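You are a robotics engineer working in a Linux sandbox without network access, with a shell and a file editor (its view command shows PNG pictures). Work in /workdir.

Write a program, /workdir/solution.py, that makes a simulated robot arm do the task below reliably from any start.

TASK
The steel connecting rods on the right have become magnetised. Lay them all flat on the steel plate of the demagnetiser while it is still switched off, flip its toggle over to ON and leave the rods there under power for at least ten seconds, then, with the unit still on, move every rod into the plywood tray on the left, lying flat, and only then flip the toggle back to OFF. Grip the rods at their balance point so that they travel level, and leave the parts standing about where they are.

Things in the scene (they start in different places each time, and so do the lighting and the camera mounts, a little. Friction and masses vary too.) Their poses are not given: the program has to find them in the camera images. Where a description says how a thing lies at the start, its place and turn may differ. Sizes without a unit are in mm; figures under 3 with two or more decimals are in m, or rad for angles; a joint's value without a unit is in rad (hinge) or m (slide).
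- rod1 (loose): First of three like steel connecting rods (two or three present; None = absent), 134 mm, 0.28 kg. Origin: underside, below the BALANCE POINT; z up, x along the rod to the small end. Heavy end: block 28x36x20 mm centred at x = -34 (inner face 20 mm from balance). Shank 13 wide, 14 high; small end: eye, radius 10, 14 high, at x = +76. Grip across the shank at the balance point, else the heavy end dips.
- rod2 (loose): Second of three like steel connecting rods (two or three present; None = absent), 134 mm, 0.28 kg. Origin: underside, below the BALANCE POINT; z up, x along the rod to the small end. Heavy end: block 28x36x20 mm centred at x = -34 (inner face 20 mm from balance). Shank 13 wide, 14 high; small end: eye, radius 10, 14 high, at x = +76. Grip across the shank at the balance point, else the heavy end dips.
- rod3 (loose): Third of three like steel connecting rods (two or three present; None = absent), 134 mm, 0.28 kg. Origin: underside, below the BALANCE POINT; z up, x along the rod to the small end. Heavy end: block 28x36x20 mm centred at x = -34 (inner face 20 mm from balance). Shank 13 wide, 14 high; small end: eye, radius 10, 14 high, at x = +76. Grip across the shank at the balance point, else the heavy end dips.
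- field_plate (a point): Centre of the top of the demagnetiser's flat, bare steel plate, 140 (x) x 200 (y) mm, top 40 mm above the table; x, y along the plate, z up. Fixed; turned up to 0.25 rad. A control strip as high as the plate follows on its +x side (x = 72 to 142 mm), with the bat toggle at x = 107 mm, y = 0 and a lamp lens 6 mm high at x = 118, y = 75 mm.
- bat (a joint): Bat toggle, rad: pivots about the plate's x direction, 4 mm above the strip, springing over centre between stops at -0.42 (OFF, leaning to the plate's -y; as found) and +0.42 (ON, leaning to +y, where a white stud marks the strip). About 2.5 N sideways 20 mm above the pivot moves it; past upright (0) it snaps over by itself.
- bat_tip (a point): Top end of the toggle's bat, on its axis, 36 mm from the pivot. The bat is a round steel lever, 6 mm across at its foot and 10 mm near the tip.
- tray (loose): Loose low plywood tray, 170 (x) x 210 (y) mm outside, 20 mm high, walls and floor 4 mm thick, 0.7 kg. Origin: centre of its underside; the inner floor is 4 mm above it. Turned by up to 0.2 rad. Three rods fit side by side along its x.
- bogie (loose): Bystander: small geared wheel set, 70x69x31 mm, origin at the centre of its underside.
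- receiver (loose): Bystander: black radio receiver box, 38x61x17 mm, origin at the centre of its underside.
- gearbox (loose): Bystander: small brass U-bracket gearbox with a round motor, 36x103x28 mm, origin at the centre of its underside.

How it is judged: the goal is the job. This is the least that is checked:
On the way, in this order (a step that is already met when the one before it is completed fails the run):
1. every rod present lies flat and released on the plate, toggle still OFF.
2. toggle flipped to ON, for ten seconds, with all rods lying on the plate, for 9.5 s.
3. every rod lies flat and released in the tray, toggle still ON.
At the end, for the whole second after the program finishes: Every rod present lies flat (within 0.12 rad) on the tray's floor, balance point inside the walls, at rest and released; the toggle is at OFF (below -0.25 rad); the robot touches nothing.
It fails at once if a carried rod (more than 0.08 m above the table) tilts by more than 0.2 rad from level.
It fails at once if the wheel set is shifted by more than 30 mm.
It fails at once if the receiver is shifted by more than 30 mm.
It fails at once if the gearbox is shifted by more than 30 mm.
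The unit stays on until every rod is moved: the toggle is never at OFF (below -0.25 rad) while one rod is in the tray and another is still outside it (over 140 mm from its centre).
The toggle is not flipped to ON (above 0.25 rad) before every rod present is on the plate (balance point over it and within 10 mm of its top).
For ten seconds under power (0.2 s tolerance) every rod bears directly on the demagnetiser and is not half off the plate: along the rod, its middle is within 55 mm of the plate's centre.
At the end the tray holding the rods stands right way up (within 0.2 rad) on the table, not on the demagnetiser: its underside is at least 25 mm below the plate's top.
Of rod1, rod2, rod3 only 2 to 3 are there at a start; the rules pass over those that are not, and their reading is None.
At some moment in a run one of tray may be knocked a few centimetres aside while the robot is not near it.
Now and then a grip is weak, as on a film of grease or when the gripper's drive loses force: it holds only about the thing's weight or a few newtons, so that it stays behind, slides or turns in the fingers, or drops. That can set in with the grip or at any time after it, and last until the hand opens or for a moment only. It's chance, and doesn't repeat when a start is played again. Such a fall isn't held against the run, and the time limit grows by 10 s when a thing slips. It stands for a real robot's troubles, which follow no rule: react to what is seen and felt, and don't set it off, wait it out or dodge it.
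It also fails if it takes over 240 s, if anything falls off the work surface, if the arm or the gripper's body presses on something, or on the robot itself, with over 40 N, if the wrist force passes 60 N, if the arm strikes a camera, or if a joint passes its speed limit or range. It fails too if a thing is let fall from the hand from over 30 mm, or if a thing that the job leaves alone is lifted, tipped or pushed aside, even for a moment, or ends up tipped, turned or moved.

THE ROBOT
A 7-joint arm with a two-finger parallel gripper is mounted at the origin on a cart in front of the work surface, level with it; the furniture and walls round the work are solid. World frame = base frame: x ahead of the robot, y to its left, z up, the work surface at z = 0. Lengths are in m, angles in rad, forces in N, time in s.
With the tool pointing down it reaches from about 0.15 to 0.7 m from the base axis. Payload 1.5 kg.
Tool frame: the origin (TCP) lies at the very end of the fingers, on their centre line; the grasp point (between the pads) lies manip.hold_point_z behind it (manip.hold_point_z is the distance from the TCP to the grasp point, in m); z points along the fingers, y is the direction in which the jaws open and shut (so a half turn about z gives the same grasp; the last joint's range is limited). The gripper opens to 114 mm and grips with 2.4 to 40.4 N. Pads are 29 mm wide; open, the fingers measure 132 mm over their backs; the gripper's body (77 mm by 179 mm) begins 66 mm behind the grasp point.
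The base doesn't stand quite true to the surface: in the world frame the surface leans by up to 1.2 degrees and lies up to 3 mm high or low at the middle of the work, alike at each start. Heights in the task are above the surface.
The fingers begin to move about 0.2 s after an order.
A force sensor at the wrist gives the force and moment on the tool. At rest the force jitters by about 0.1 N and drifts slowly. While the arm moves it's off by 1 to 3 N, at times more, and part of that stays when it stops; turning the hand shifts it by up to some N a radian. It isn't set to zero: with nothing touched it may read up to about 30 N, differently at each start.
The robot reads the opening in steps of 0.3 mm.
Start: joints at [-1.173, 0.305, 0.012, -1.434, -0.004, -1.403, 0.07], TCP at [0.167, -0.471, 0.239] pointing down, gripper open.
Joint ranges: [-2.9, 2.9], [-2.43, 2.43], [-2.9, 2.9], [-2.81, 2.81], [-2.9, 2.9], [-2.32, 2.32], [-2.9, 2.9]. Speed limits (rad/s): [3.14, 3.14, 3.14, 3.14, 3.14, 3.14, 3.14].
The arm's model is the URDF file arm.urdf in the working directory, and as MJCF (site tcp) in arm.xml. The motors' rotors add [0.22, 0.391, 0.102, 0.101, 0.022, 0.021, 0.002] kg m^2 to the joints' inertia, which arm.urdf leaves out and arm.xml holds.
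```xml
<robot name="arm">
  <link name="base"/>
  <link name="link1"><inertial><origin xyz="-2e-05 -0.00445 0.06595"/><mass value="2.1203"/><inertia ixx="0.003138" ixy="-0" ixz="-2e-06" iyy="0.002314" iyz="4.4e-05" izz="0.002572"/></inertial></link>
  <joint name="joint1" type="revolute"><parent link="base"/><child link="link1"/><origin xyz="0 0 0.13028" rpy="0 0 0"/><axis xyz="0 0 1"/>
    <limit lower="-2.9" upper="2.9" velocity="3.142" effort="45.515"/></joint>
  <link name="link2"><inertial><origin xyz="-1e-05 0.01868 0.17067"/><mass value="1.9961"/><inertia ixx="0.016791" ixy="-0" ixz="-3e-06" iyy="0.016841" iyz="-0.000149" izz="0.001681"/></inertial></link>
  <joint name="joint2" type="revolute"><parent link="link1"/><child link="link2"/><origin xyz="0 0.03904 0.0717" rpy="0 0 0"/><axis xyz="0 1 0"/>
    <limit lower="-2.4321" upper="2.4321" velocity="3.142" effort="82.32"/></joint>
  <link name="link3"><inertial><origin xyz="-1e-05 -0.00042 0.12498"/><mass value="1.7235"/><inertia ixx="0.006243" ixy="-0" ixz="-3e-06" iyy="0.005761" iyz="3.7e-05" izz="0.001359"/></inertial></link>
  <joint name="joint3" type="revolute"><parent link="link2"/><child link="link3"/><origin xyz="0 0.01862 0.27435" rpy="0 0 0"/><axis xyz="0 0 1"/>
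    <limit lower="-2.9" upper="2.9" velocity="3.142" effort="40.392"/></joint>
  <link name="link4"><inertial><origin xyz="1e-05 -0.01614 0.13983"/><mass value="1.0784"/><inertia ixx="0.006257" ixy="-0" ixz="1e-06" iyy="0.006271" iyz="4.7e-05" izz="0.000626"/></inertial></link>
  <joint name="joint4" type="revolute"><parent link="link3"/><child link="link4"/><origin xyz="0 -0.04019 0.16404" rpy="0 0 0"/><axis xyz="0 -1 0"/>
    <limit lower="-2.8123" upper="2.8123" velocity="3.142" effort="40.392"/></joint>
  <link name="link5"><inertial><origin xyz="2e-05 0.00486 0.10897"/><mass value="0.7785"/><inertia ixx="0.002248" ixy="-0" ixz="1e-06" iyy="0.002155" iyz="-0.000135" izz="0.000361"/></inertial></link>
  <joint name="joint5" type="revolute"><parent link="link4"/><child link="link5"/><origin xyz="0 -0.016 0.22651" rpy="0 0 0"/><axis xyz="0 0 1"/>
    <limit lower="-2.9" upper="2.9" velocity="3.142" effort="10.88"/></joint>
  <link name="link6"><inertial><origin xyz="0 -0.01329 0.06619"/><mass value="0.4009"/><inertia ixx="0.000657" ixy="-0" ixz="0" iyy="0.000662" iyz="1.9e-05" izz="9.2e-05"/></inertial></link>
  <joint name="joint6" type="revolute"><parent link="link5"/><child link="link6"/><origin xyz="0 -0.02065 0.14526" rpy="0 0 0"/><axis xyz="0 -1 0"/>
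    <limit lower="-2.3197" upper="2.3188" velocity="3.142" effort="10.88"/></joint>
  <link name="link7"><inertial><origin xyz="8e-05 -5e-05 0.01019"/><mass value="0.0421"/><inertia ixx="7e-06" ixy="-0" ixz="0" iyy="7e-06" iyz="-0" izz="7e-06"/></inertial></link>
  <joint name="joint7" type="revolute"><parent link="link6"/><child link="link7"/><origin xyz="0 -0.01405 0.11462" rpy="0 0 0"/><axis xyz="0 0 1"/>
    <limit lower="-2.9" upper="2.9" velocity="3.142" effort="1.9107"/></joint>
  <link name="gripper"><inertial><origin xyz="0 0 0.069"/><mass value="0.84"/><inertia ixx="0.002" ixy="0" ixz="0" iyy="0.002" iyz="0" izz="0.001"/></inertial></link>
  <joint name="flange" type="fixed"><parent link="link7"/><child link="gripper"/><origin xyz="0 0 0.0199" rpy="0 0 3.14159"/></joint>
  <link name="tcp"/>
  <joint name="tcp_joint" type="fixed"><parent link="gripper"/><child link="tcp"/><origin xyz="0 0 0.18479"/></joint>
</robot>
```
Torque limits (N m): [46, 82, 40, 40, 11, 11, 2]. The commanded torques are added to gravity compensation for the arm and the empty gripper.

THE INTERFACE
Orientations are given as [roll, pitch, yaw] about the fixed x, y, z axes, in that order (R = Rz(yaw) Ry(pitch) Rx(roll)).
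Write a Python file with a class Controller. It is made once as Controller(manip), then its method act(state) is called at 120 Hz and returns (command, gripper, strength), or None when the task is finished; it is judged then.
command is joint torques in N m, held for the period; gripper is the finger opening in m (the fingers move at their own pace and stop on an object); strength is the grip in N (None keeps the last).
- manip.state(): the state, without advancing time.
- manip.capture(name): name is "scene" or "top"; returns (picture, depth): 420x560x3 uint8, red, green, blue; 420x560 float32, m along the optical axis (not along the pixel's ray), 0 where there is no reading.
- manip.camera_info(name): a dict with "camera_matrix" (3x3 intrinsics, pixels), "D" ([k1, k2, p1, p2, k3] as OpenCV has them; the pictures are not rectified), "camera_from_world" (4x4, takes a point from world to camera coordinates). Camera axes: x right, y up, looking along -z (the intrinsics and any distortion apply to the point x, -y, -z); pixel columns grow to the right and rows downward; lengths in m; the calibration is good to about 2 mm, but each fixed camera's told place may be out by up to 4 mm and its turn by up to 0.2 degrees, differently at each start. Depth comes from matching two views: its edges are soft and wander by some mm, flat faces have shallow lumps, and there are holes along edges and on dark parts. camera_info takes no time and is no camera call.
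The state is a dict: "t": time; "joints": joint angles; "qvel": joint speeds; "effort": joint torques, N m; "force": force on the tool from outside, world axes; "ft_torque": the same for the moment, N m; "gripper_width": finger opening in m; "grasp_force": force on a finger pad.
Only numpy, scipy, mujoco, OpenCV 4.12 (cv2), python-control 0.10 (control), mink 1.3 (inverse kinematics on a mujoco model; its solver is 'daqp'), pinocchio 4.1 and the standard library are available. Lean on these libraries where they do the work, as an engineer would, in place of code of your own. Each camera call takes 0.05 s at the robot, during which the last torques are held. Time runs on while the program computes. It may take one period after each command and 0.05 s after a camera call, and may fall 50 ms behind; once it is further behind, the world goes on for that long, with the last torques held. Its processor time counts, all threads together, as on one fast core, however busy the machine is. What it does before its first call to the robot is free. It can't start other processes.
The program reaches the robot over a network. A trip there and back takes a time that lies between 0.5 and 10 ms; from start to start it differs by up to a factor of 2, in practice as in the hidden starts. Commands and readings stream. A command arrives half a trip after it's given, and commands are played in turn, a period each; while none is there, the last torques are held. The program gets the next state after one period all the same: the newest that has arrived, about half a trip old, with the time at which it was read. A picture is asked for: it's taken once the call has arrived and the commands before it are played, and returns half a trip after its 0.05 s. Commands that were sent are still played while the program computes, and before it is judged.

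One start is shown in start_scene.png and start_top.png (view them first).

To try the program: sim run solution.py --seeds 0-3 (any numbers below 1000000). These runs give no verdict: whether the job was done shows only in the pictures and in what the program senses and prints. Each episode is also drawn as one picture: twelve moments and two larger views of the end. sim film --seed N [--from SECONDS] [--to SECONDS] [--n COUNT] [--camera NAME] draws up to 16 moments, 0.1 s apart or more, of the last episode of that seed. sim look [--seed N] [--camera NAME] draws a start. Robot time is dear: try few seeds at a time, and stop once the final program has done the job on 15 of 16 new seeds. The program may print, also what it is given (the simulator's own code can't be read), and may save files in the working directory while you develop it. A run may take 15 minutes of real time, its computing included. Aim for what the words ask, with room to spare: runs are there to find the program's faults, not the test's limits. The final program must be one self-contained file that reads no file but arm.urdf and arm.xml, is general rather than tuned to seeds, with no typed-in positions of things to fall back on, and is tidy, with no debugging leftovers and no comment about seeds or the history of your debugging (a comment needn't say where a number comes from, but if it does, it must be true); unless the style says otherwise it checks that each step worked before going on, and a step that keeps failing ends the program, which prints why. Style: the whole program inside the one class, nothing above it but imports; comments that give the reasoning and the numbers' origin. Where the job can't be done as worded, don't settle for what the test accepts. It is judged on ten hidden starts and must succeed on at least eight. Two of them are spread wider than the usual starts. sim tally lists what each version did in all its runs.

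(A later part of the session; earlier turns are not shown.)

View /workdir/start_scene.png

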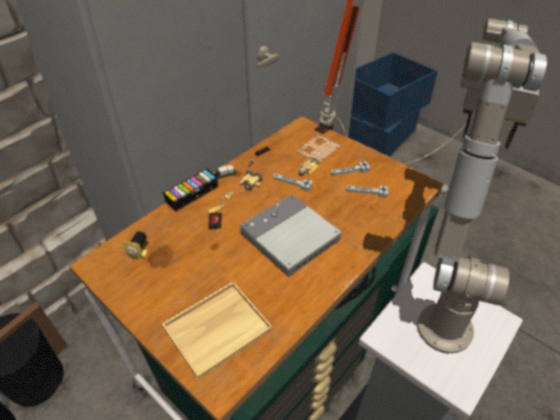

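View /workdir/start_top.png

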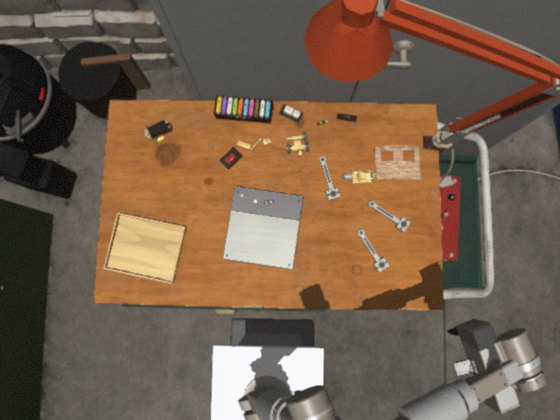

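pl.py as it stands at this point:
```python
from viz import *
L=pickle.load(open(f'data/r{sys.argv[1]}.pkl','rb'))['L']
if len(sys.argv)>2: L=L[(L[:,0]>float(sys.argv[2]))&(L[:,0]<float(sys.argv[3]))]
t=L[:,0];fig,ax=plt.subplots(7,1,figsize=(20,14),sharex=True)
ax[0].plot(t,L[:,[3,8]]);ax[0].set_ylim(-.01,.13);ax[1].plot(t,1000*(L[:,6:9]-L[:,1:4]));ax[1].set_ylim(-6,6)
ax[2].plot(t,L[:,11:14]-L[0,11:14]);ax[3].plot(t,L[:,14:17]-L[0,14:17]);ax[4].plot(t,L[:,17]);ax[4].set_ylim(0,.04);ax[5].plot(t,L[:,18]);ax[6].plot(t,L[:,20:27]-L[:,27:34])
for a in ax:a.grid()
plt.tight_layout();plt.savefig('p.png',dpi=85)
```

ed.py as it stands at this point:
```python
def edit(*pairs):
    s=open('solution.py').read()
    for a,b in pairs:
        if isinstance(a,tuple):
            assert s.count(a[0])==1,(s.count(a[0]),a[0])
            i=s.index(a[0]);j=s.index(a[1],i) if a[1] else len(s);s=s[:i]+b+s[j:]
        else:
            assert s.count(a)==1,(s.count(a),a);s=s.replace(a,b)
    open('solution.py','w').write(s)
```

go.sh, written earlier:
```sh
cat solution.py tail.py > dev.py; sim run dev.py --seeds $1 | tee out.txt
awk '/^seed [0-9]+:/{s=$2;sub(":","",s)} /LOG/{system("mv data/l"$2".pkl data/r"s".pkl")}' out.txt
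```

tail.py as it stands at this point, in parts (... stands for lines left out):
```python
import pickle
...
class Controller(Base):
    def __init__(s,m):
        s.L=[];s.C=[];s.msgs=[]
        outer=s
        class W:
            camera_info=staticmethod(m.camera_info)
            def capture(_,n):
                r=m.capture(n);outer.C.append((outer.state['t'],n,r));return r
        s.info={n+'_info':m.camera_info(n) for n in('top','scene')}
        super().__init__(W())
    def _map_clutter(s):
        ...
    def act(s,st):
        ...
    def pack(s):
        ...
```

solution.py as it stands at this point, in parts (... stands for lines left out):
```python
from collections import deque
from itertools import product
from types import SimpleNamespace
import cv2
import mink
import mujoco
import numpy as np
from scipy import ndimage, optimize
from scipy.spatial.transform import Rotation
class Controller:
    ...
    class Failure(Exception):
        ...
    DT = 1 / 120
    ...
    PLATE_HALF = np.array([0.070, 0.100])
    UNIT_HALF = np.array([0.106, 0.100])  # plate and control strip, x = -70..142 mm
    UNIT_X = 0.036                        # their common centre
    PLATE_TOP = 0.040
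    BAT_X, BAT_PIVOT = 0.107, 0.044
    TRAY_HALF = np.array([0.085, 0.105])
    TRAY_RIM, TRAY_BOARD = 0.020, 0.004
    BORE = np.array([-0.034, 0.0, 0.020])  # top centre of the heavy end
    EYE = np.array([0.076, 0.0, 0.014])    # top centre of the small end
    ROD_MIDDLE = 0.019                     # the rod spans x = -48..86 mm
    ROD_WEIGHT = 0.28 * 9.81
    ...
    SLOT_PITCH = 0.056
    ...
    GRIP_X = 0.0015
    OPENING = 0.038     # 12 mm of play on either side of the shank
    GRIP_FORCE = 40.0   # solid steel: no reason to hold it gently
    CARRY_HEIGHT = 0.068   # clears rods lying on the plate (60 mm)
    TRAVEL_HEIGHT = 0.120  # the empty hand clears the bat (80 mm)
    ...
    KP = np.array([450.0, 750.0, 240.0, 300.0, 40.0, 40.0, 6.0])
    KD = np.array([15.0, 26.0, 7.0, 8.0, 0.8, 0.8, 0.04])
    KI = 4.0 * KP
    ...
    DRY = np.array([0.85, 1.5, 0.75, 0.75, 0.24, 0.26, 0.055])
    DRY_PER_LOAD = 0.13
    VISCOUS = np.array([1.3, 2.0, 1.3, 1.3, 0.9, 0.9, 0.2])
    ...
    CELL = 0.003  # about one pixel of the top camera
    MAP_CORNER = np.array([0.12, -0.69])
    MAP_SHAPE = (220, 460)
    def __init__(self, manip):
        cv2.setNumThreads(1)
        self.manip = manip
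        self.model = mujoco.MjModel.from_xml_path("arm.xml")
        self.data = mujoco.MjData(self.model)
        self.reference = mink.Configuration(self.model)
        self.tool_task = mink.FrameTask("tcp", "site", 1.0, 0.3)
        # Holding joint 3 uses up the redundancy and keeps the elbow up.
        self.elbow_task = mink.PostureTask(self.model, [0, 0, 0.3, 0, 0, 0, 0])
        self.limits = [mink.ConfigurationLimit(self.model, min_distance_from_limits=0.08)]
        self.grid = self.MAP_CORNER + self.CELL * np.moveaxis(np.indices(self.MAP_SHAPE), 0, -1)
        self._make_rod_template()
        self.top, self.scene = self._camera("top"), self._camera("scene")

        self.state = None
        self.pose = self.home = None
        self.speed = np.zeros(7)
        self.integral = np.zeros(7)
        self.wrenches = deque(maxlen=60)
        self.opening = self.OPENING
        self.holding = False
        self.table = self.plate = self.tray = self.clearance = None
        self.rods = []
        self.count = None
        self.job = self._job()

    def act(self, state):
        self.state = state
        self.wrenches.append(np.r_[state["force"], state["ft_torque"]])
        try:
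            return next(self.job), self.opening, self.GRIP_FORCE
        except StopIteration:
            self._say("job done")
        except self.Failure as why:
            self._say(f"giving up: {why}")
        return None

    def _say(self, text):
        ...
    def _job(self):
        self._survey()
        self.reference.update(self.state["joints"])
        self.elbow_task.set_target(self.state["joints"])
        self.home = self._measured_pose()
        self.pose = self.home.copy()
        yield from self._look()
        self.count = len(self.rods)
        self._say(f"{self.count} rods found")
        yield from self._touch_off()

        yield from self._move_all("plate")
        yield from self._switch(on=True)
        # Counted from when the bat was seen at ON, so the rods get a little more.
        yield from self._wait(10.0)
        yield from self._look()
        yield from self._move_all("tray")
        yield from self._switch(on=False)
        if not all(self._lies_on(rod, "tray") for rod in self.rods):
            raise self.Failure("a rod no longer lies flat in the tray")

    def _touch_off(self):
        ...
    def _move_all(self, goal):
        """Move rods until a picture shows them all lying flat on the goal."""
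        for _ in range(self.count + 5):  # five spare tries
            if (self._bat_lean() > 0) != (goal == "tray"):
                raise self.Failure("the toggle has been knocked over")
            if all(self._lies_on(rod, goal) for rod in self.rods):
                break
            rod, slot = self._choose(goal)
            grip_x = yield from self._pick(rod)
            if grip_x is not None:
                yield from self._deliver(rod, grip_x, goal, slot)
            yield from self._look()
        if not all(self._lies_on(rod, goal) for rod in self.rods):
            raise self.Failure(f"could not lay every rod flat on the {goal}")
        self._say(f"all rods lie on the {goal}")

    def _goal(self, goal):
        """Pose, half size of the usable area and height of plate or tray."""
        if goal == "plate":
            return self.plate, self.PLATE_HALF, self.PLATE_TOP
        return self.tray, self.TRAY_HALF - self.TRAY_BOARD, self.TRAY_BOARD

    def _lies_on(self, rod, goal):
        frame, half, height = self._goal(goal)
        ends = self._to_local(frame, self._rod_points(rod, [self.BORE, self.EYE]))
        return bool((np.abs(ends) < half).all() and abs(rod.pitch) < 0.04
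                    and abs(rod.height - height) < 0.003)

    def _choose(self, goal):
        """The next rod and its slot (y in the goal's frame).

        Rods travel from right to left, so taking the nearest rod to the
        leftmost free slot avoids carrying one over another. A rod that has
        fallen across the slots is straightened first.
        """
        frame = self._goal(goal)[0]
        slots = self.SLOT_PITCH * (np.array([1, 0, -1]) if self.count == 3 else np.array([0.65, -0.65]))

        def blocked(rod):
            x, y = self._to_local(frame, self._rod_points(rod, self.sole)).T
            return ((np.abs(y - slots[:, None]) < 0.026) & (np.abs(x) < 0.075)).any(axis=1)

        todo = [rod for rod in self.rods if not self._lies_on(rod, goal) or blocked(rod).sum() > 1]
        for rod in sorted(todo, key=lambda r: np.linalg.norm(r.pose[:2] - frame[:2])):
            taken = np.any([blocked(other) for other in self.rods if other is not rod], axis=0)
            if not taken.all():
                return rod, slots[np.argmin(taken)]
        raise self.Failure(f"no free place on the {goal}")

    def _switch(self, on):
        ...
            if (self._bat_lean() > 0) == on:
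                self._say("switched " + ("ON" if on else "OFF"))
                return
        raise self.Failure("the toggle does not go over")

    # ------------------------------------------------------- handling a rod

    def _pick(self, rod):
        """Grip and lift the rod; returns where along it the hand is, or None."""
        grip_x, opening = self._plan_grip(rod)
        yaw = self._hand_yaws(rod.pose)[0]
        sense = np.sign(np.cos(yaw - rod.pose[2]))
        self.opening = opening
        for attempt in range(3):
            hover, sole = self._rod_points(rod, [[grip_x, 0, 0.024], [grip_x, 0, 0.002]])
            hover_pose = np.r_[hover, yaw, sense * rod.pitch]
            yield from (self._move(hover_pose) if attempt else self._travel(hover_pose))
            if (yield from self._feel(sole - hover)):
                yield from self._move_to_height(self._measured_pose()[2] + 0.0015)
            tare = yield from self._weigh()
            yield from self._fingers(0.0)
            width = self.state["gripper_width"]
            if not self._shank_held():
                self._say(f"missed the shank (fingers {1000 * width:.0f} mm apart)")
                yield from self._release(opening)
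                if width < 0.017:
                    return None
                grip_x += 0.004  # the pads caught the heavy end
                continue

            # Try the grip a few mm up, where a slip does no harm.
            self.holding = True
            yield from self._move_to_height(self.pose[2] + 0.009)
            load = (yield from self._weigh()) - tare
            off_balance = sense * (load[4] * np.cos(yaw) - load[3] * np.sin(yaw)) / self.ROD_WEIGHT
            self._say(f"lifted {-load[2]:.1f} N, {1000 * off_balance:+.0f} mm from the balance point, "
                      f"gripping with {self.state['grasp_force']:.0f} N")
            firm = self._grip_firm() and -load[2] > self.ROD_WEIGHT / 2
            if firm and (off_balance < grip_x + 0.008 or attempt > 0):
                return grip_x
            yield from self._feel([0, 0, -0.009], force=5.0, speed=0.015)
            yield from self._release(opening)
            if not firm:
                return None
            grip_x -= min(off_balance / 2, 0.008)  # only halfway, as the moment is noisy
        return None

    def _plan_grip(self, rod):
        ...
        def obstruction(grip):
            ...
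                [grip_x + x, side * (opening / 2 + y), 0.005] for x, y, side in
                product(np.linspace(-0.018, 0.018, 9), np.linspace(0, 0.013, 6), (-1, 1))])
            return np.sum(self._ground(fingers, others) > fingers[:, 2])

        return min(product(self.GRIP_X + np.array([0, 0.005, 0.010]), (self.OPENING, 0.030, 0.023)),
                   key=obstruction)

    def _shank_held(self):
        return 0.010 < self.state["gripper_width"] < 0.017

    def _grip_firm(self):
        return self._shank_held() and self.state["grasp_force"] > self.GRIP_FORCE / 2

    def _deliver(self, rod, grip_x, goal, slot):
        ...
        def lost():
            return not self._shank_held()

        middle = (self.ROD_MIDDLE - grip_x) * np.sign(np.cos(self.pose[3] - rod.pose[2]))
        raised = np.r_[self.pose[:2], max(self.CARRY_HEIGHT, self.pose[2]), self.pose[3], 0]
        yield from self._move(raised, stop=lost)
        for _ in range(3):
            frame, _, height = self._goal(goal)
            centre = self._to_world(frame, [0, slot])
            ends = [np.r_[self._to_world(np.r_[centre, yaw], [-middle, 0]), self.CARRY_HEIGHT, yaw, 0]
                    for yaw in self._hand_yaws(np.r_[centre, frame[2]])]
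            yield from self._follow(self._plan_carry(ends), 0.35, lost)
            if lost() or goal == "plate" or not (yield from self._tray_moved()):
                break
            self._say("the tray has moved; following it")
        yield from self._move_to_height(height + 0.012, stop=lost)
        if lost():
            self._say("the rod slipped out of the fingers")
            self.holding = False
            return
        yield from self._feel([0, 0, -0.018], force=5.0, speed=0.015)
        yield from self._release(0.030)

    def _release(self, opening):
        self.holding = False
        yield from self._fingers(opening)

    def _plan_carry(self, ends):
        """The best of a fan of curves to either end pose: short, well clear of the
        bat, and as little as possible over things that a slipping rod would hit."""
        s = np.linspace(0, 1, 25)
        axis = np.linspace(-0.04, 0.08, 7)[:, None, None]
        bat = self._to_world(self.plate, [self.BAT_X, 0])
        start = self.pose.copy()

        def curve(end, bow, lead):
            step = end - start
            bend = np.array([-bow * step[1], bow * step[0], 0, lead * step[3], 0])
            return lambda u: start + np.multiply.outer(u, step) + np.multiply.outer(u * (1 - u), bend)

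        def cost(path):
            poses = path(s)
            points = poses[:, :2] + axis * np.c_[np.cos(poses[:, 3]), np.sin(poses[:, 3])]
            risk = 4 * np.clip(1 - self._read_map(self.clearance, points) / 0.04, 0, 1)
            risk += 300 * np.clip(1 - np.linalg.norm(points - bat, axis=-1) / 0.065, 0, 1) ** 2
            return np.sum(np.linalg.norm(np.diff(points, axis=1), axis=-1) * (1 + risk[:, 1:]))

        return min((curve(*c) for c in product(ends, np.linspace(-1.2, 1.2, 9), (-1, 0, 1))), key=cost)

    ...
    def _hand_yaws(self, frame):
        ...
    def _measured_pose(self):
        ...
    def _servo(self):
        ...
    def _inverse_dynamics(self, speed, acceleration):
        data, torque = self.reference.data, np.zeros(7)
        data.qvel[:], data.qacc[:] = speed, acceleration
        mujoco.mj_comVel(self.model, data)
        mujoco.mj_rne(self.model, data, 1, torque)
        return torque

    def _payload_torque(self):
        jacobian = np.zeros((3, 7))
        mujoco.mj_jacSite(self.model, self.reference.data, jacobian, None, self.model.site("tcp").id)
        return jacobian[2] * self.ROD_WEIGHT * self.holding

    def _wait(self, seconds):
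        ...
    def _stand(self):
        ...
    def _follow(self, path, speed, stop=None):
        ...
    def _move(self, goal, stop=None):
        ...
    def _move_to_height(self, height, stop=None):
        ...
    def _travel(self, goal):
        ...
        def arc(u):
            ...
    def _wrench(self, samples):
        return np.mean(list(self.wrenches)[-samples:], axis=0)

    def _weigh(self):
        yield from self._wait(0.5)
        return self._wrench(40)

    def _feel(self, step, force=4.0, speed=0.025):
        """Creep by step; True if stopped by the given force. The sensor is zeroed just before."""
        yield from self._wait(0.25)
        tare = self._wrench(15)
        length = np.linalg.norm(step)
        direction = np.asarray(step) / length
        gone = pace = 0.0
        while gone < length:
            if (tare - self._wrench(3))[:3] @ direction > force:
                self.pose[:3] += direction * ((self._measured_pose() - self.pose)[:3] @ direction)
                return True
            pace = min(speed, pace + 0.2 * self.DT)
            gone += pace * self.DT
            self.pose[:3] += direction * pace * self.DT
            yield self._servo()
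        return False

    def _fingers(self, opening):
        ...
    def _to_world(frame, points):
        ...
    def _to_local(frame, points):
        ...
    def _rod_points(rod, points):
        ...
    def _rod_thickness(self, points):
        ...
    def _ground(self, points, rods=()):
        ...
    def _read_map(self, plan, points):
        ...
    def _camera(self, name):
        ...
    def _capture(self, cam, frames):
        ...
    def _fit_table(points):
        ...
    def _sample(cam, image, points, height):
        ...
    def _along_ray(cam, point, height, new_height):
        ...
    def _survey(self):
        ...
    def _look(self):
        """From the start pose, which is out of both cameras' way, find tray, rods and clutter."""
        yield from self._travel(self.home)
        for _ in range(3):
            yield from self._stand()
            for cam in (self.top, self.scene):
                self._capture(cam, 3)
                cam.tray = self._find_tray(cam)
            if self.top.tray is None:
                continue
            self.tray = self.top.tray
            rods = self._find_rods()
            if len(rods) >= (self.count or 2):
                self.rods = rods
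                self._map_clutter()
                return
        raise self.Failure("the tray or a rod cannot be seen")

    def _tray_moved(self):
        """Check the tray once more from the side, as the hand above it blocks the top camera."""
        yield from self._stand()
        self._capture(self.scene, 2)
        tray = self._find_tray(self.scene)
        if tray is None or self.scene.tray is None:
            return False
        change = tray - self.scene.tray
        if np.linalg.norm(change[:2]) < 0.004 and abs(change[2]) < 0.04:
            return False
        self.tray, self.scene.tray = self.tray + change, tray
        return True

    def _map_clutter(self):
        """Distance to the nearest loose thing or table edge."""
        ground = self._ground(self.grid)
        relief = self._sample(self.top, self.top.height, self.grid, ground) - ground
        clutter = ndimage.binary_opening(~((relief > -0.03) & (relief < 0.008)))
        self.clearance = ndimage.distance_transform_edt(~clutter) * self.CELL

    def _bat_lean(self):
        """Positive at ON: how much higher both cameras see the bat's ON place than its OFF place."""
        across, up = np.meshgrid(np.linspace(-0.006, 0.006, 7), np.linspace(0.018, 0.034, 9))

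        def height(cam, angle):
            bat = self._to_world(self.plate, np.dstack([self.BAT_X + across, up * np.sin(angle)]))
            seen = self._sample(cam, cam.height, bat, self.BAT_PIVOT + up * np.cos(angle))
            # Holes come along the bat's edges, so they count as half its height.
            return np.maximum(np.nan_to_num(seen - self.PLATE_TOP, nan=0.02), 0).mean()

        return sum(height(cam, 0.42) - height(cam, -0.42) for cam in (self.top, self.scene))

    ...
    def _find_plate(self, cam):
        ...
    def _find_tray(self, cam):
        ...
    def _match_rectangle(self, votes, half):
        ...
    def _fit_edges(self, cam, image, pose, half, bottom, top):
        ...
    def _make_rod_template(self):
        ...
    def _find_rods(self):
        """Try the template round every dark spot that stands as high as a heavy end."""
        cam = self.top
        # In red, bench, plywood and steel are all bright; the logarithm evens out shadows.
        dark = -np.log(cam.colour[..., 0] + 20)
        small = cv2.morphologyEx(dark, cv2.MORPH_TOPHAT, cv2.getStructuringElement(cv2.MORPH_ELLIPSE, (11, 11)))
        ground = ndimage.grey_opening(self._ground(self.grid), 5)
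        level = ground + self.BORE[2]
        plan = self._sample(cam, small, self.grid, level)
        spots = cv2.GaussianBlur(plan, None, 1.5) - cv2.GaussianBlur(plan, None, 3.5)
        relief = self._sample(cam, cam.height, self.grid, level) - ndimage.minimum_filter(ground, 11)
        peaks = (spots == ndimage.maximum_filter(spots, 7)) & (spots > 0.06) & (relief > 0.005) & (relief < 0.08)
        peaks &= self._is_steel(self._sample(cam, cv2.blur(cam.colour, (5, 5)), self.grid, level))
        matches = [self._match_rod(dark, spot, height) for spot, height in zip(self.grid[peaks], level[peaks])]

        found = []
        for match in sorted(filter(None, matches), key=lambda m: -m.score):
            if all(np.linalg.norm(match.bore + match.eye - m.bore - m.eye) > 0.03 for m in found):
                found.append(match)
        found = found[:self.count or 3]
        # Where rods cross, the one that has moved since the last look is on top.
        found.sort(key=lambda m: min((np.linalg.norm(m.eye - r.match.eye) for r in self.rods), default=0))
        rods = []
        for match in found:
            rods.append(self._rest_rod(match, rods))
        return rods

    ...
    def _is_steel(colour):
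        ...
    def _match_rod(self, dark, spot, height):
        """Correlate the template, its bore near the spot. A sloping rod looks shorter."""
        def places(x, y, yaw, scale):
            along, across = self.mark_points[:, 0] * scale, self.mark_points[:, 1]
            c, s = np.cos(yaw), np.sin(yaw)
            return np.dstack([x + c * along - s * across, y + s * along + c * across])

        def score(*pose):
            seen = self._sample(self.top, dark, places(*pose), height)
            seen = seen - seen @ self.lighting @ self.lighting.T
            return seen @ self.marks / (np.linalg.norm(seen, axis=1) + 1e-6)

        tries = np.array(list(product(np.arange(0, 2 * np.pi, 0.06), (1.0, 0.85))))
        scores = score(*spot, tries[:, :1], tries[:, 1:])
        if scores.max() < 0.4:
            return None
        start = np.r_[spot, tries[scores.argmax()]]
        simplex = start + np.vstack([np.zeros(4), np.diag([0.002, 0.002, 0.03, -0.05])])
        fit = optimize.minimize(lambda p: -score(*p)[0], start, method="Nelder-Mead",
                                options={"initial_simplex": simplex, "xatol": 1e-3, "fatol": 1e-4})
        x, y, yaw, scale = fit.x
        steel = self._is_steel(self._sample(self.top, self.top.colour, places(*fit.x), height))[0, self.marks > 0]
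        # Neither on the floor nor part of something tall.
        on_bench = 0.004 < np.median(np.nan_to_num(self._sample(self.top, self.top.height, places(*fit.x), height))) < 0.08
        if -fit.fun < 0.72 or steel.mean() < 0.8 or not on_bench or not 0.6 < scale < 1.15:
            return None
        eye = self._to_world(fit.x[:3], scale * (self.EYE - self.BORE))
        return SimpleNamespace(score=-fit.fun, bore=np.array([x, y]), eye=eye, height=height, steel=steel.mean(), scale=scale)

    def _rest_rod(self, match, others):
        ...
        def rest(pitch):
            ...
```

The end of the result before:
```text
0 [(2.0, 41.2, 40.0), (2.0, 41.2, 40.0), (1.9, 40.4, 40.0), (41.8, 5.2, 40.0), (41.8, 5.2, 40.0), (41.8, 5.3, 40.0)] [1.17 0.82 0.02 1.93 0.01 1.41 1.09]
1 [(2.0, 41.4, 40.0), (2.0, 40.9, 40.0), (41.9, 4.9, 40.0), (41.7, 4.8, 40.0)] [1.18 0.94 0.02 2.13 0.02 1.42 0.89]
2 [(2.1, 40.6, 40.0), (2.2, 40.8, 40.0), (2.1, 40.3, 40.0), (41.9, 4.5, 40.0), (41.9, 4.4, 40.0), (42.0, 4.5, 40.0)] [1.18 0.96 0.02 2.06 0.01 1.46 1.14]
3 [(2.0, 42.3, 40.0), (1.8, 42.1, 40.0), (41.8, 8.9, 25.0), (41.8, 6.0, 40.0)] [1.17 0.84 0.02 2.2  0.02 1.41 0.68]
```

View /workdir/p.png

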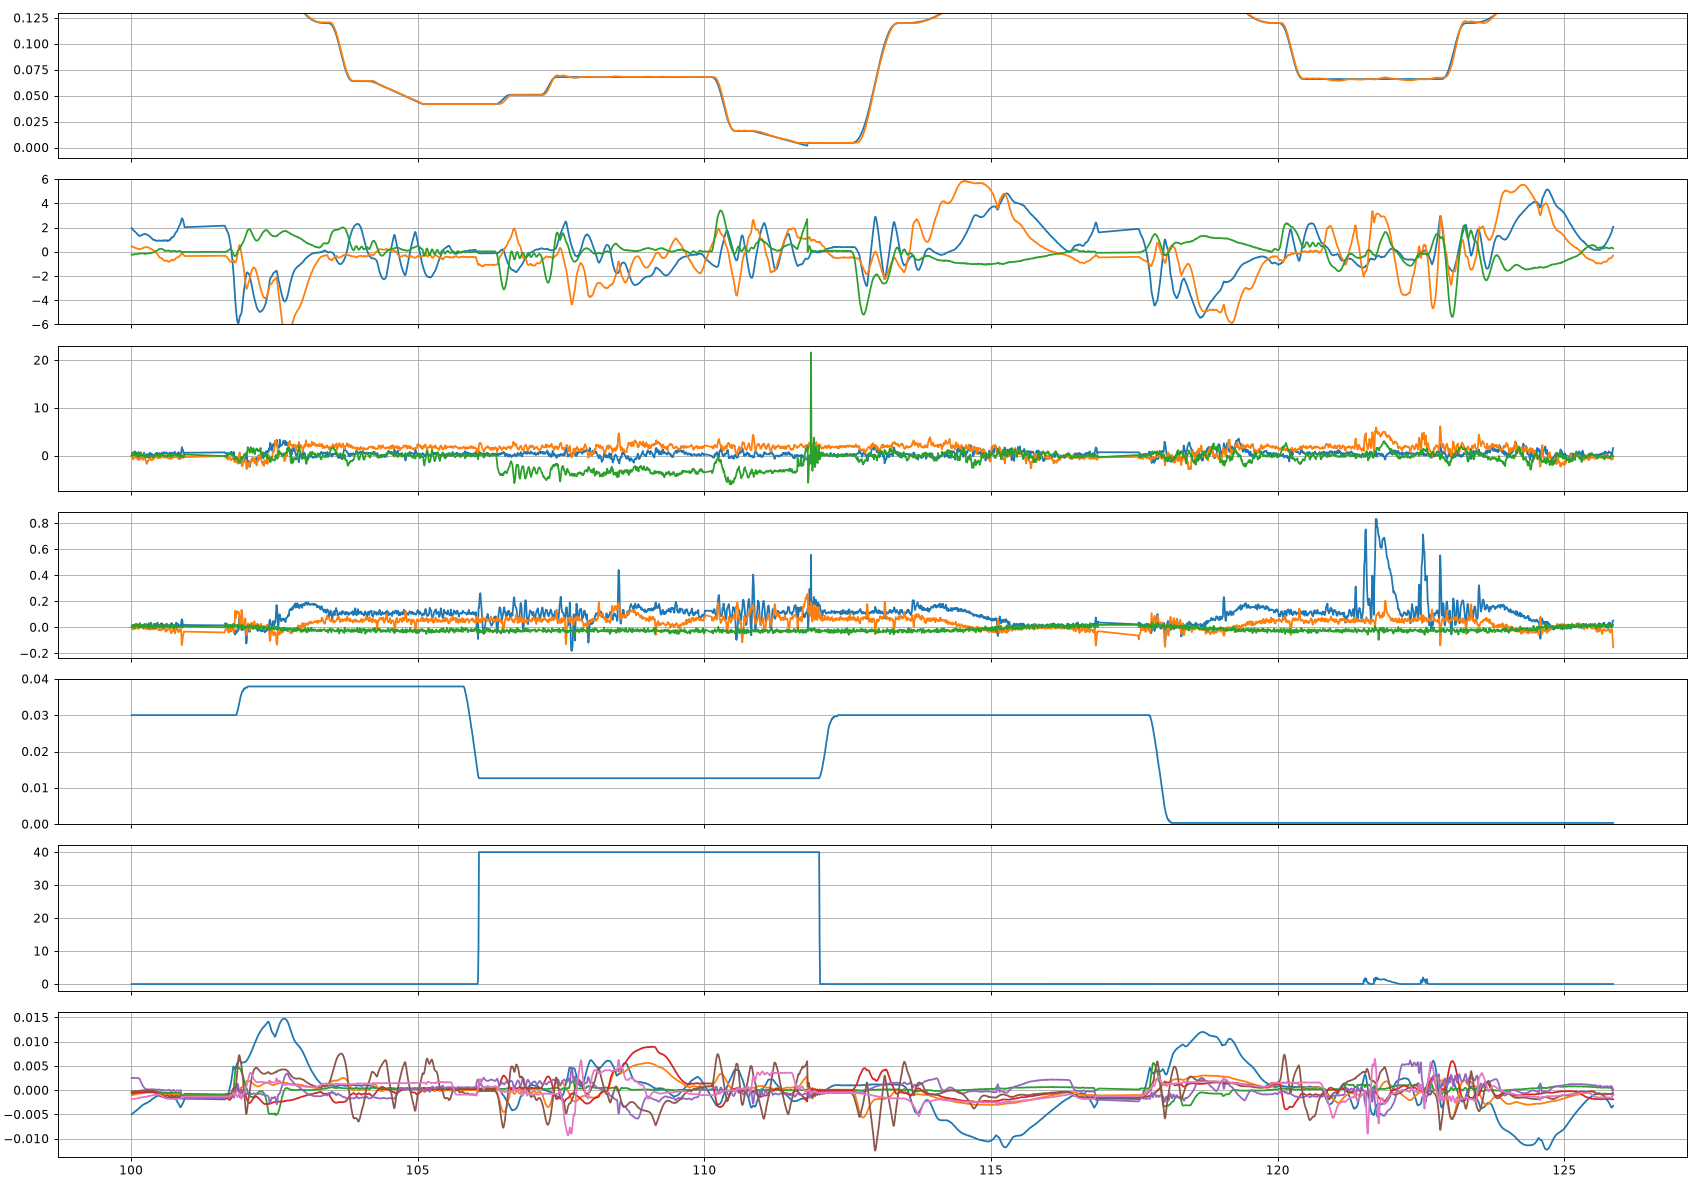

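```bash
cd /workdir; python pl.py 3 60 69
```

View /workdir/p.png

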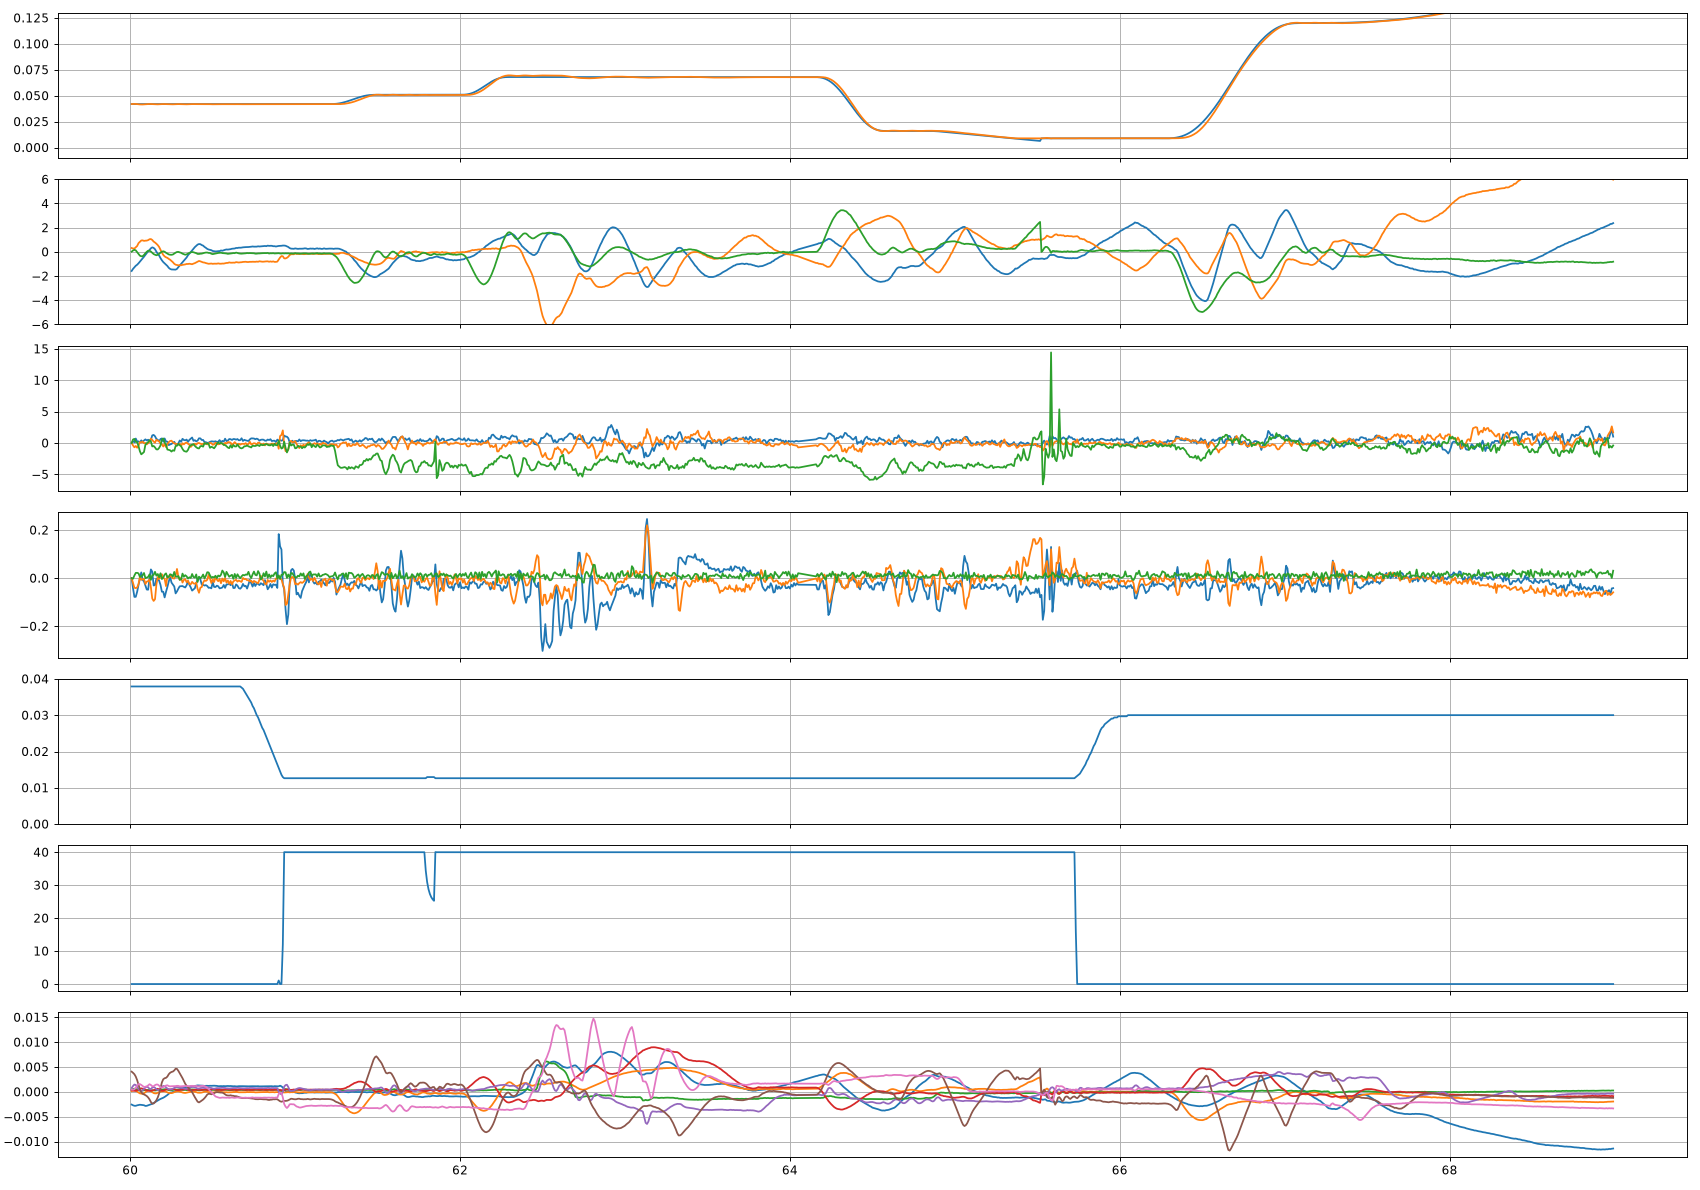

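```bash
cd /workdir; python - <<'E'
from ed import edit
edit(
("        self.holding = False\n        self.table","        self.holding = self.slipped = False\n        self.table"),
("        self.count = None\n","        self.count = 2  # at least; raised when a third is seen\n"),
("        self.count = len(self.rods)\n",""),
('f"{self.count} rods found"','f"{len(self.rods)} rods found"'),
("        try:\n            return next(self.job)",'''        # A sound grip reads its full force steadily; any dip may have let the rod slide.
        self.slipped = self.holding and (self.slipped or state["grasp_force"] < 0.85 * self.GRIP_FORCE)
        try:
            return next(self.job)'''),
(("        if not all(self._lies_on(rod, \"tray\")","            raise"),'        if not self._all_lie_on("tray"):\n'),
(("        for _ in range(self.count + 5)","    def _goal"),'''        for _ in range(8):  # three rods and five spare tries
            if self._all_lie_on(goal):
                break
            # The lean reads about +-20 mm.
            if self._bat_lean() * (1 if goal == "tray" else -1) < -0.008:
                raise self.Failure("the toggle has been knocked over")
            rod, slot = self._choose(goal)
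            tilt = self._tilt_to_reach(self._to_world(self._goal(goal)[0], [self.ROD_MIDDLE, slot]))
            grip_x = yield from self._pick(rod, tilt)
            if grip_x is not None:
                yield from self._deliver(rod, grip_x, tilt, goal, slot)
            yield from self._look()
        if not self._all_lie_on(goal):
            raise self.Failure(f"could not lay every rod flat on the {goal}")
        self._say(f"all rods lie on the {goal}")

'''),
(("    def _lies_on","    def _choose"),'''    def _lies_on(self, rod, goal):
        """Flat at the goal's height and within it. Rod and plate are nearly the same length,
        so an end may jut out by 12 mm; in the tray both ends must be clear of the walls."""
        frame, half, height = self._goal(goal)
        ends = self._to_local(frame, self._rod_points(rod, [[-0.048, 0, 0], [0.086, 0, 0]]))
        inside = (np.abs(ends) < half + (0.012 if goal == "plate" else -0.002)).all()
        return inside and abs(rod.pitch) < 0.04 and abs(rod.height - height) < 0.003

    def _all_lie_on(self, goal):
        return sum(self._lies_on(rod, goal) for rod in self.rods) == self.count

'''),
("        for rod in sorted(todo,","        if not todo:\n            raise self.Failure(\"a rod cannot be found\")\n        for rod in sorted(todo,"),
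("if other is not rod], axis=0)\n            if not taken.all()","if other is not rod], axis=0)\n            if not np.all(taken)"),
(("    def _pick(","            tare = yield from self._weigh()"),'''    def _tilt_to_reach(self, place):
        """Hand pitch on a level rod that keeps the elbow bent at a far place.

        The arm is straight with its wrist about 0.78 m out; this keeps it near 0.73 m.
        The wrist is 0.32 m above the fingertips, and the pitch is not quite radial.
        """
        outward = np.sign(np.cos(self.home[3] - np.arctan2(self.home[1], self.home[0])))
        return outward * np.clip((np.linalg.norm(place) - 0.73) / 0.27, 0, 0.25)

    def _pick(self, rod, tilt):
        """Grip and lift the rod; returns where along it the hand is, or None."""
        grip_x, opening = self._plan_grip(rod)
        yaw = self._hand_yaws(rod.pose)[0]
        sense = np.sign(np.cos(yaw - rod.pose[2]))
        self.opening = opening
        for attempt in range(3):
            # The pads' middle goes to grip_x and their lower corner 2 mm above the rod's sole.
            tip = [grip_x + sense * tilt * self.manip.hold_point_z, 0, 0.002 + 0.0145 * abs(tilt)]
            down, hover = self._rod_points(rod, [tip, np.add(tip, [0, 0, 0.026])])
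            hover_pose = np.r_[hover, yaw, sense * rod.pitch + tilt]
            yield from (self._move(hover_pose) if attempt else self._travel(hover_pose))
            if (yield from self._feel(down - hover)):
                yield from self._move_to_height(self.pose[2] + 0.0015)
'''),
("firm = self._grip_firm() and","firm = not self.slipped and"),
("            yield from self._feel([0, 0, -0.009], force=5.0, speed=0.015)\n            yield from self._release(opening)\n            if not firm:\n",
 "            yield from self._feel([0, 0, -0.010], force=5.0)\n            yield from self._release(opening)\n            if not firm:\n                self._say(\"the grip was weak; trying afresh\")\n"),
(("            self._say(f\"lifted","            firm ="),'''            self._say(f"lifted {-load[2]:.1f} N, {1000 * off_balance:+.0f} mm from the balance point")
'''),
("if not self._shank_held():\n                self._say","if not 0.010 < width < 0.017:\n                self._say"),
(("    def _shank_held","    def _release"),'''    def _deliver(self, rod, grip_x, tilt, goal, slot):
        """Carry the gripped rod to its slot, set it down by feel and let go.

        If the grip weakens, the rod may hang askew: it is set down on the first clear,
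        level ground instead, and the next look finds it there.
        """
        sense = np.sign(np.cos(self.pose[3] - rod.pose[2]))
        # The rod's outline in the hand, with 15 mm to spare.
        outline = sense * np.array(list(product(np.linspace(-0.063, 0.101, 12) - grip_x, (-0.033, 0, 0.033))))
        others = [other for other in self.rods if other is not rod]

        def below():
            return self._to_world(self.pose[[0, 1, 3]], outline)

        def lost():
            return self.state["gripper_width"] < 0.008

        def abandon():
            if lost() or not self.slipped:
                return lost()
            # Braking takes as much way as 0.1 s at the present speed.
            ahead = below() + 0.1 * self._jacobian()[:2] @ self.speed
            return np.ptp(self._ground(ahead)) == 0 and self._read_map(clearance, ahead).min() > 0.005

        clearance = self._clearance(rod)
        yield from self._move(np.r_[self.pose[:2], max(self.CARRY_HEIGHT, self.pose[2]), self.pose[3], tilt], lost)
        slipped_at_source = self.slipped and np.ptp(self._ground(self._rod_points(rod, [self.BORE, self.EYE]))) == 0
        for _ in range(0 if slipped_at_source else 3):
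            frame = self._goal(goal)[0]
            centre = self._to_world(frame, [0, slot])
            yaws = self._hand_yaws(np.r_[centre, frame[2]])[:1 if tilt else 2]
            ends = [np.r_[self._to_world(np.r_[centre, yaw], [sense * (grip_x - self.ROD_MIDDLE), 0]),
                          self.CARRY_HEIGHT, yaw, tilt] for yaw in yaws]
            yield from self._follow(self._plan_carry(ends, clearance), 0.25, abandon)
            if self.slipped or goal == "plate" or not (yield from self._tray_moved()):
                break
            self._say("the tray has moved; following it")

        ground = self._ground(below(), others if self.slipped else ())
        yield from self._move_to_height(min(self.pose[2], ground.max() + 0.02), lost)
        if lost():
            self._say("the rod slipped out of the fingers")
            self.holding = False
            return
        if self.slipped:
            self._say("the grip weakened; setting the rod down")
        yield from self._feel([0, 0, ground.min() - 0.008 - self.pose[2]], force=5.0)
        yield from self._release(0.030)

'''),
("def _plan_carry(self, ends):","def _plan_carry(self, ends, clearance):"),
("self._read_map(self.clearance, points)","self._read_map(clearance, points)"),
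("self.tray = self.clearance = None","self.tray = self.clutter = None"),
(("    def _payload_torque","    def _wait"),'''    def _jacobian(self):
        jacobian = np.zeros((3, 7))
        mujoco.mj_jacSite(self.model, self.reference.data, jacobian, None, self.model.site("tcp").id)
        return jacobian

    def _payload_torque(self):
        return self._jacobian()[2] * self.ROD_WEIGHT * self.holding

'''),
("force=4.0, speed=0.025):","force=4.0):"),
("min(speed, pace + 0.2 * self.DT)","min(0.022, pace + 0.2 * self.DT)"),
("                self.pose[:3] += direction * ((self._measured_pose() - self.pose)[:3] @ direction)\n",
'''                # Ease off by as much as the hand was held back.
                lag = (self.pose - self._measured_pose())[:3] @ direction
                yield from self._move(self.pose - np.r_[lag * direction, 0, 0])
'''),
(("            if self.top.tray is None:","    def _tray_moved"),'''            if self.top.tray is not None:
                self.tray = self.top.tray
                self.rods = self._find_rods()
                if len(self.rods) >= self.count:
                    break
        if self.top.tray is None:
            raise self.Failure("the tray cannot be seen")
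        self.count = max(self.count, len(self.rods))
        self._map_clutter()

'''),
(('        """Distance to the nearest loose','    def _bat_lean'),'''        """Where loose things stand or the table ends."""
        ground = self._ground(self.grid)
        height = self._sample(self.top, self.top.height, self.grid, ground)
        # Depth edges are soft, so the known things are taken 9 mm larger.
        free = (height > -0.03) & (height < ndimage.maximum_filter(ground, 7) + 0.008)
        self.clutter = ndimage.binary_opening(~free)

    def _clearance(self, rod):
        """Map of the distance to clutter other than the given rod."""
        own = (np.abs(self._to_local(rod.pose, self.grid) - [self.ROD_MIDDLE, 0]) < [0.077, 0.028]).all(axis=-1)
        return cv2.distanceTransform((own | ~self.clutter).astype(np.uint8), cv2.DIST_L2, 5) * self.CELL

'''),
("        matches = [self._match_rod","        peaks &= np.linalg.norm(self._to_local(self.plate, self.grid) - [self.BAT_X, 0], axis=-1) > 0.025\n        matches = [self._match_rod"),
("            if all(np.linalg.norm(match.bore + match.eye - m.bore - m.eye) > 0.03 for m in found):\n",
'''            new = all(np.linalg.norm(match.bore + match.eye - m.bore - m.eye) > 0.03 for m in found)
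            # Rods score from about 0.85, other things up to 0.7; one more than expected must be clear.
            if new and match.score > (0.7 if len(found) < self.count else 0.78):
'''),
("found[:self.count or 3]","found[:3]"),
("-fit.fun < 0.72 or steel","steel"),
(", steel=steel.mean(), scale=scale",""),
)
s=open('tail.py').read()
s=s.replace("            camera_info=","            hold_point_z=m.hold_point_z\n            camera_info=")
open('tail.py','w').write(s)
E
cat > inj.py <<'E'
B2=Controller
class Controller(B2):
    left=4;trig=None;until=0;rng=np.random.default_rng();flip=False
    def _plan_carry(s,ends,c):
        p=super()._plan_carry(ends,c);s.flip=not s.flip
        if s.left and s.flip:
            s.left-=1;s.trig=p(s.rng.uniform(.25,.85))[:2]
        return p
    def act(s,st):
        r=super().act(st)
        if r is None: return r
        if s.trig is not None and s.holding and np.linalg.norm(s.pose[:2]-s.trig)<.045:
            s.trig=None;s.until=st['t']+.25;s._say('INJECT')
        return (r[0],0.017,r[2]) if st['t']<s.until else r
E
sed -i 's/tail.py >/tail.py $2 >/' go.sh; time bash go.sh 4-7 inj.py
```

```text
seed 4: ran (40.14 s, 3.59 s of it while the program computed)
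  peaks (forces smoothed over 0.04 s; joint_speed as a share of its limit): {'wrist_N': 5.9, 'joint_speed': 0.38}
  printed:
       0.9 s  [0.405 -0.167 -0.13 h0.000 p0.00 s0.95] [0.578 -0.392 3.02 h0.000 p0.00 s0.90] tray [0.484 0.274 0.145] bat -14
       0.9 s  2 rods found
      11.7 s  lifted 3.0 N, +6 mm from the balance point
      12.7 s  INJECT
      13.7 s  the rod slipped out of the fingers
      18.3 s  [0.578 -0.392 3.03 h0.000 p0.00 s0.91] tray [0.484 0.274 0.146] bat -17
      24.9 s  lifted 3.3 N, -3 mm from the balance point
      38.0 s  [0.554 0.039 2.93 h0.040 p0.00 s0.94] tray [0.483 0.274 0.146] bat -16
      38.0 s  giving up: a rod cannot be found
    LOG 289704 table [ 0.00538308  0.0042552  -0.00413565]
seed 5: ran (132.18 s, 3.88 s of it while the program computed)
  peaks (forces smoothed over 0.04 s; joint_speed as a share of its limit): {'wrist_N': 6.14, 'joint_speed': 0.43}
  printed:
       1.1 s  [0.553 -0.239 -1.05 h0.000 p0.00 s0.96] [0.412 -0.322 -0.20 h0.000 p0.00 s0.93] tray [ 0.479  0.381 -0.183] bat -20
       1.1 s  2 rods found
      12.3 s  lifted 2.2 N, +2 mm from the balance point
      14.1 s  INJECT
      14.9 s  the rod slipped out of the fingers
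      17.4 s  [0.412 -0.322 -0.20 h0.000 p0.00 s0.93] [0.435 -0.116 -0.52 h0.000 p0.00 s0.97] tray [ 0.479  0.381 -0.183] bat -21
      23.8 s  lifted 2.6 N, +3 mm from the balance point
      25.3 s  the grip was weak; trying afresh
      27.9 s  [0.412 -0.322 -0.20 h0.000 p0.00 s0.93] [0.436 -0.114 -0.53 h0.000 p0.00 s0.97] tray [ 0.546  0.364 -0.183] bat -22
      34.3 s  lifted 2.2 N, +2 mm from the balance point
      42.9 s  [0.412 -0.322 -0.20 h0.000 p0.00 s0.93] [0.479 0.150 -0.11 h0.040 p0.00 s0.96] tray [ 0.546  0.364 -0.183] bat -19
      49.0 s  lifted 3.1 N, +3 mm from the balance point
      50.6 s  INJECT
      51.4 s  the rod slipped out of the fingers
      53.6 s  [0.479 0.150 -0.11 h0.040 p0.00 s0.96] [0.440 -0.145 -0.16 h0.000 p0.00 s0.95] tray [ 0.546  0.364 -0.183] bat -18
      60.0 s  lifted 3.1 N, +6 mm from the balance point
      67.7 s  [0.479 0.150 -0.11 h0.040 p0.00 s0.96] [0.471 0.077 -0.10 h0.040 p0.00 s0.96] tray [ 0.546  0.364 -0.183] bat -22
      67.7 s  all rods lie on the plate
      77.1 s  [0.479 0.150 -0.11 h0.040 p0.00 s0.96] [0.471 0.077 -0.11 h0.040 p0.00 s0.96] tray [ 0.546  0.364 -0.183] bat 26
      77.1 s  switched ON
      88.2 s  [0.479 0.150 -0.11 h0.040 p0.00 s0.96] [0.471 0.077 -0.10 h0.040 p0.00 s0.96] tray [ 0.546  0.364 -0.183] bat 26
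      95.2 s  lifted 2.3 N, -2 mm from the balance point
      96.6 s  INJECT
      97.6 s  the rod slipped out of the fingers
     102.2 s  [0.471 0.077 -0.10 h0.040 p0.00 s0.96] [0.532 0.384 -0.23 h0.004 p0.00 s0.94] tray [ 0.546  0.364 -0.183] bat 20
     109.0 s  lifted 3.3 N, +1 mm from the balance point
     120.1 s  [0.532 0.384 -0.23 h0.004 p0.00 s0.94] [0.521 0.332 -0.19 h0.004 p0.00 s0.93] tray [ 0.546  0.364 -0.184] bat 21
     120.1 s  all rods lie on the tray
     130.1 s  [0.532 0.384 -0.23 h0.004 p0.00 s0.94] [0.521 0.332 -0.19 h0.004 p0.00 s0.93] tray [ 0.546  0.364 -0.184] bat -19
     130.1 s  switched OFF
     130.1 s  job done
    LOG 542154 table [ 0.00605399  0.00521194 -0.00467794]
seed 6: ran (46.5 s, 2.29 s of it while the program computed)
  peaks (forces smoothed over 0.04 s; joint_speed as a share of its limit): {'wrist_N': 6.15, 'joint_speed': 0.49}
  printed:
       1.1 s  [0.480 -0.222 -0.57 h0.000 p0.00 s0.97] [0.583 -0.106 -2.80 h0.000 p0.00 s0.95] tray [0.433 0.376 0.075] bat -19
       1.1 s  2 rods found
      11.8 s  lifted 3.5 N, +4 mm from the balance point
      13.6 s  INJECT
      14.6 s  the rod slipped out of the fingers
      17.5 s  [0.480 -0.222 -0.57 h0.000 p0.00 s0.97] [0.484 0.032 -3.01 h0.040 p0.00 s0.93] tray [0.434 0.42  0.077] bat -20
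      24.1 s  lifted 3.4 N, +5 mm from the balance point
      31.3 s  [0.480 -0.222 -0.57 h0.000 p0.00 s0.97] [0.517 0.120 3.09 h0.040 p0.00 s0.94] tray [0.434 0.42  0.077] bat -17
      37.6 s  lifted 2.5 N, -7 mm from the balance point
      39.0 s  INJECT
      40.0 s  the rod slipped out of the fingers
      44.5 s  [0.517 0.121 3.08 h0.040 p0.00 s0.94] tray [0.434 0.42  0.078] bat -18
      44.5 s  giving up: a rod cannot be found
    LOG 983305 table [ 0.00850174  0.0048229  -0.00580349]
seed 7: ran (140.19 s, 5.76 s of it while the program computed)
  peaks (forces smoothed over 0.04 s; joint_speed as a share of its limit): {'wrist_N': 6.17, 'joint_speed': 0.67}
  printed:
       1.1 s  [0.560 -0.129 -2.57 h0.000 p0.00 s0.96] [0.442 -0.217 2.71 h0.000 p0.00 s0.95] tray [0.61  0.364 0.122] bat -14
       1.1 s  2 rods found
      12.2 s  lifted 2.8 N, -1 mm from the balance point
      13.9 s  the grip was weak; trying afresh
      17.3 s  [0.442 -0.217 2.71 h0.000 p0.00 s0.95] [0.560 -0.127 -2.57 h0.000 p0.00 s0.96] tray [0.556 0.381 0.12 ] bat -16
      24.4 s  lifted 2.5 N, -0 mm from the balance point
      25.9 s  INJECT
      26.7 s  the rod slipped out of the fingers
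      29.7 s  [0.442 -0.217 2.71 h0.000 p0.00 s0.95] [0.456 -0.061 -2.57 h0.000 p0.00 s0.96] tray [0.556 0.381 0.119] bat -17
      36.9 s  lifted 2.7 N, -4 mm from the balance point
      45.5 s  [0.442 -0.218 2.71 h0.000 p0.00 s0.95] [0.464 0.148 3.01 h0.040 p0.00 s0.94] tray [0.556 0.381 0.119] bat -19
      51.6 s  lifted 3.4 N, -5 mm from the balance point
      52.7 s  INJECT
      53.5 s  the rod slipped out of the fingers
      55.9 s  [0.464 0.148 3.01 h0.040 p0.00 s0.94] [0.453 -0.094 2.97 h0.000 p0.00 s0.94] tray [0.556 0.381 0.119] bat -18
      62.4 s  lifted -1.9 N, -53 mm from the balance point
      63.9 s  the grip was weak; trying afresh
      66.7 s  [0.464 0.147 3.01 h0.040 p0.00 s0.94] [0.456 -0.093 2.98 h0.000 p0.00 s0.95] tray [0.556 0.381 0.121] bat -18
      73.2 s  lifted 3.5 N, -4 mm from the balance point
      80.5 s  [0.464 0.148 3.01 h0.040 p0.00 s0.94] [0.455 0.075 3.01 h0.040 p0.00 s0.95] tray [0.556 0.381 0.119] bat -17
      80.5 s  all rods lie on the plate
      89.7 s  [0.455 0.075 3.01 h0.040 p0.00 s0.95] [0.464 0.147 3.01 h0.040 p0.00 s0.94] tray [0.556 0.381 0.119] bat 19
      89.7 s  switched ON
     100.9 s  [0.464 0.148 3.01 h0.040 p0.00 s0.94] [0.455 0.075 3.01 h0.040 p0.00 s0.95] tray [0.556 0.381 0.12 ] bat 21
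     108.0 s  lifted 2.8 N, -5 mm from the balance point
     109.1 s  INJECT
     110.1 s  the rod slipped out of the fingers
     116.2 s  [0.455 0.075 3.01 h0.040 p0.00 s0.95] tray [0.556 0.381 0.119] bat 21
     123.0 s  lifted 3.2 N, -5 mm from the balance point
     138.1 s  [0.570 0.421 -3.01 h0.004 p0.00 s0.86] tray [0.556 0.381 0.12 ] bat 20
     138.1 s  giving up: a rod cannot be found
    LOG 738469 table [ 0.01087523  0.00575414 -0.00683305]
seed 4 drawn, picture: /workdir/pics/film_18_4.png
seed 5 drawn, picture: /workdir/pics/film_18_5.png
seed 6 drawn, picture: /workdir/pics/film_18_6.png
seed 7 drawn, picture: /workdir/pics/film_18_7.png
4 run

real	4m40.201s
user	0m0.051s
sys	0m0.024s
```

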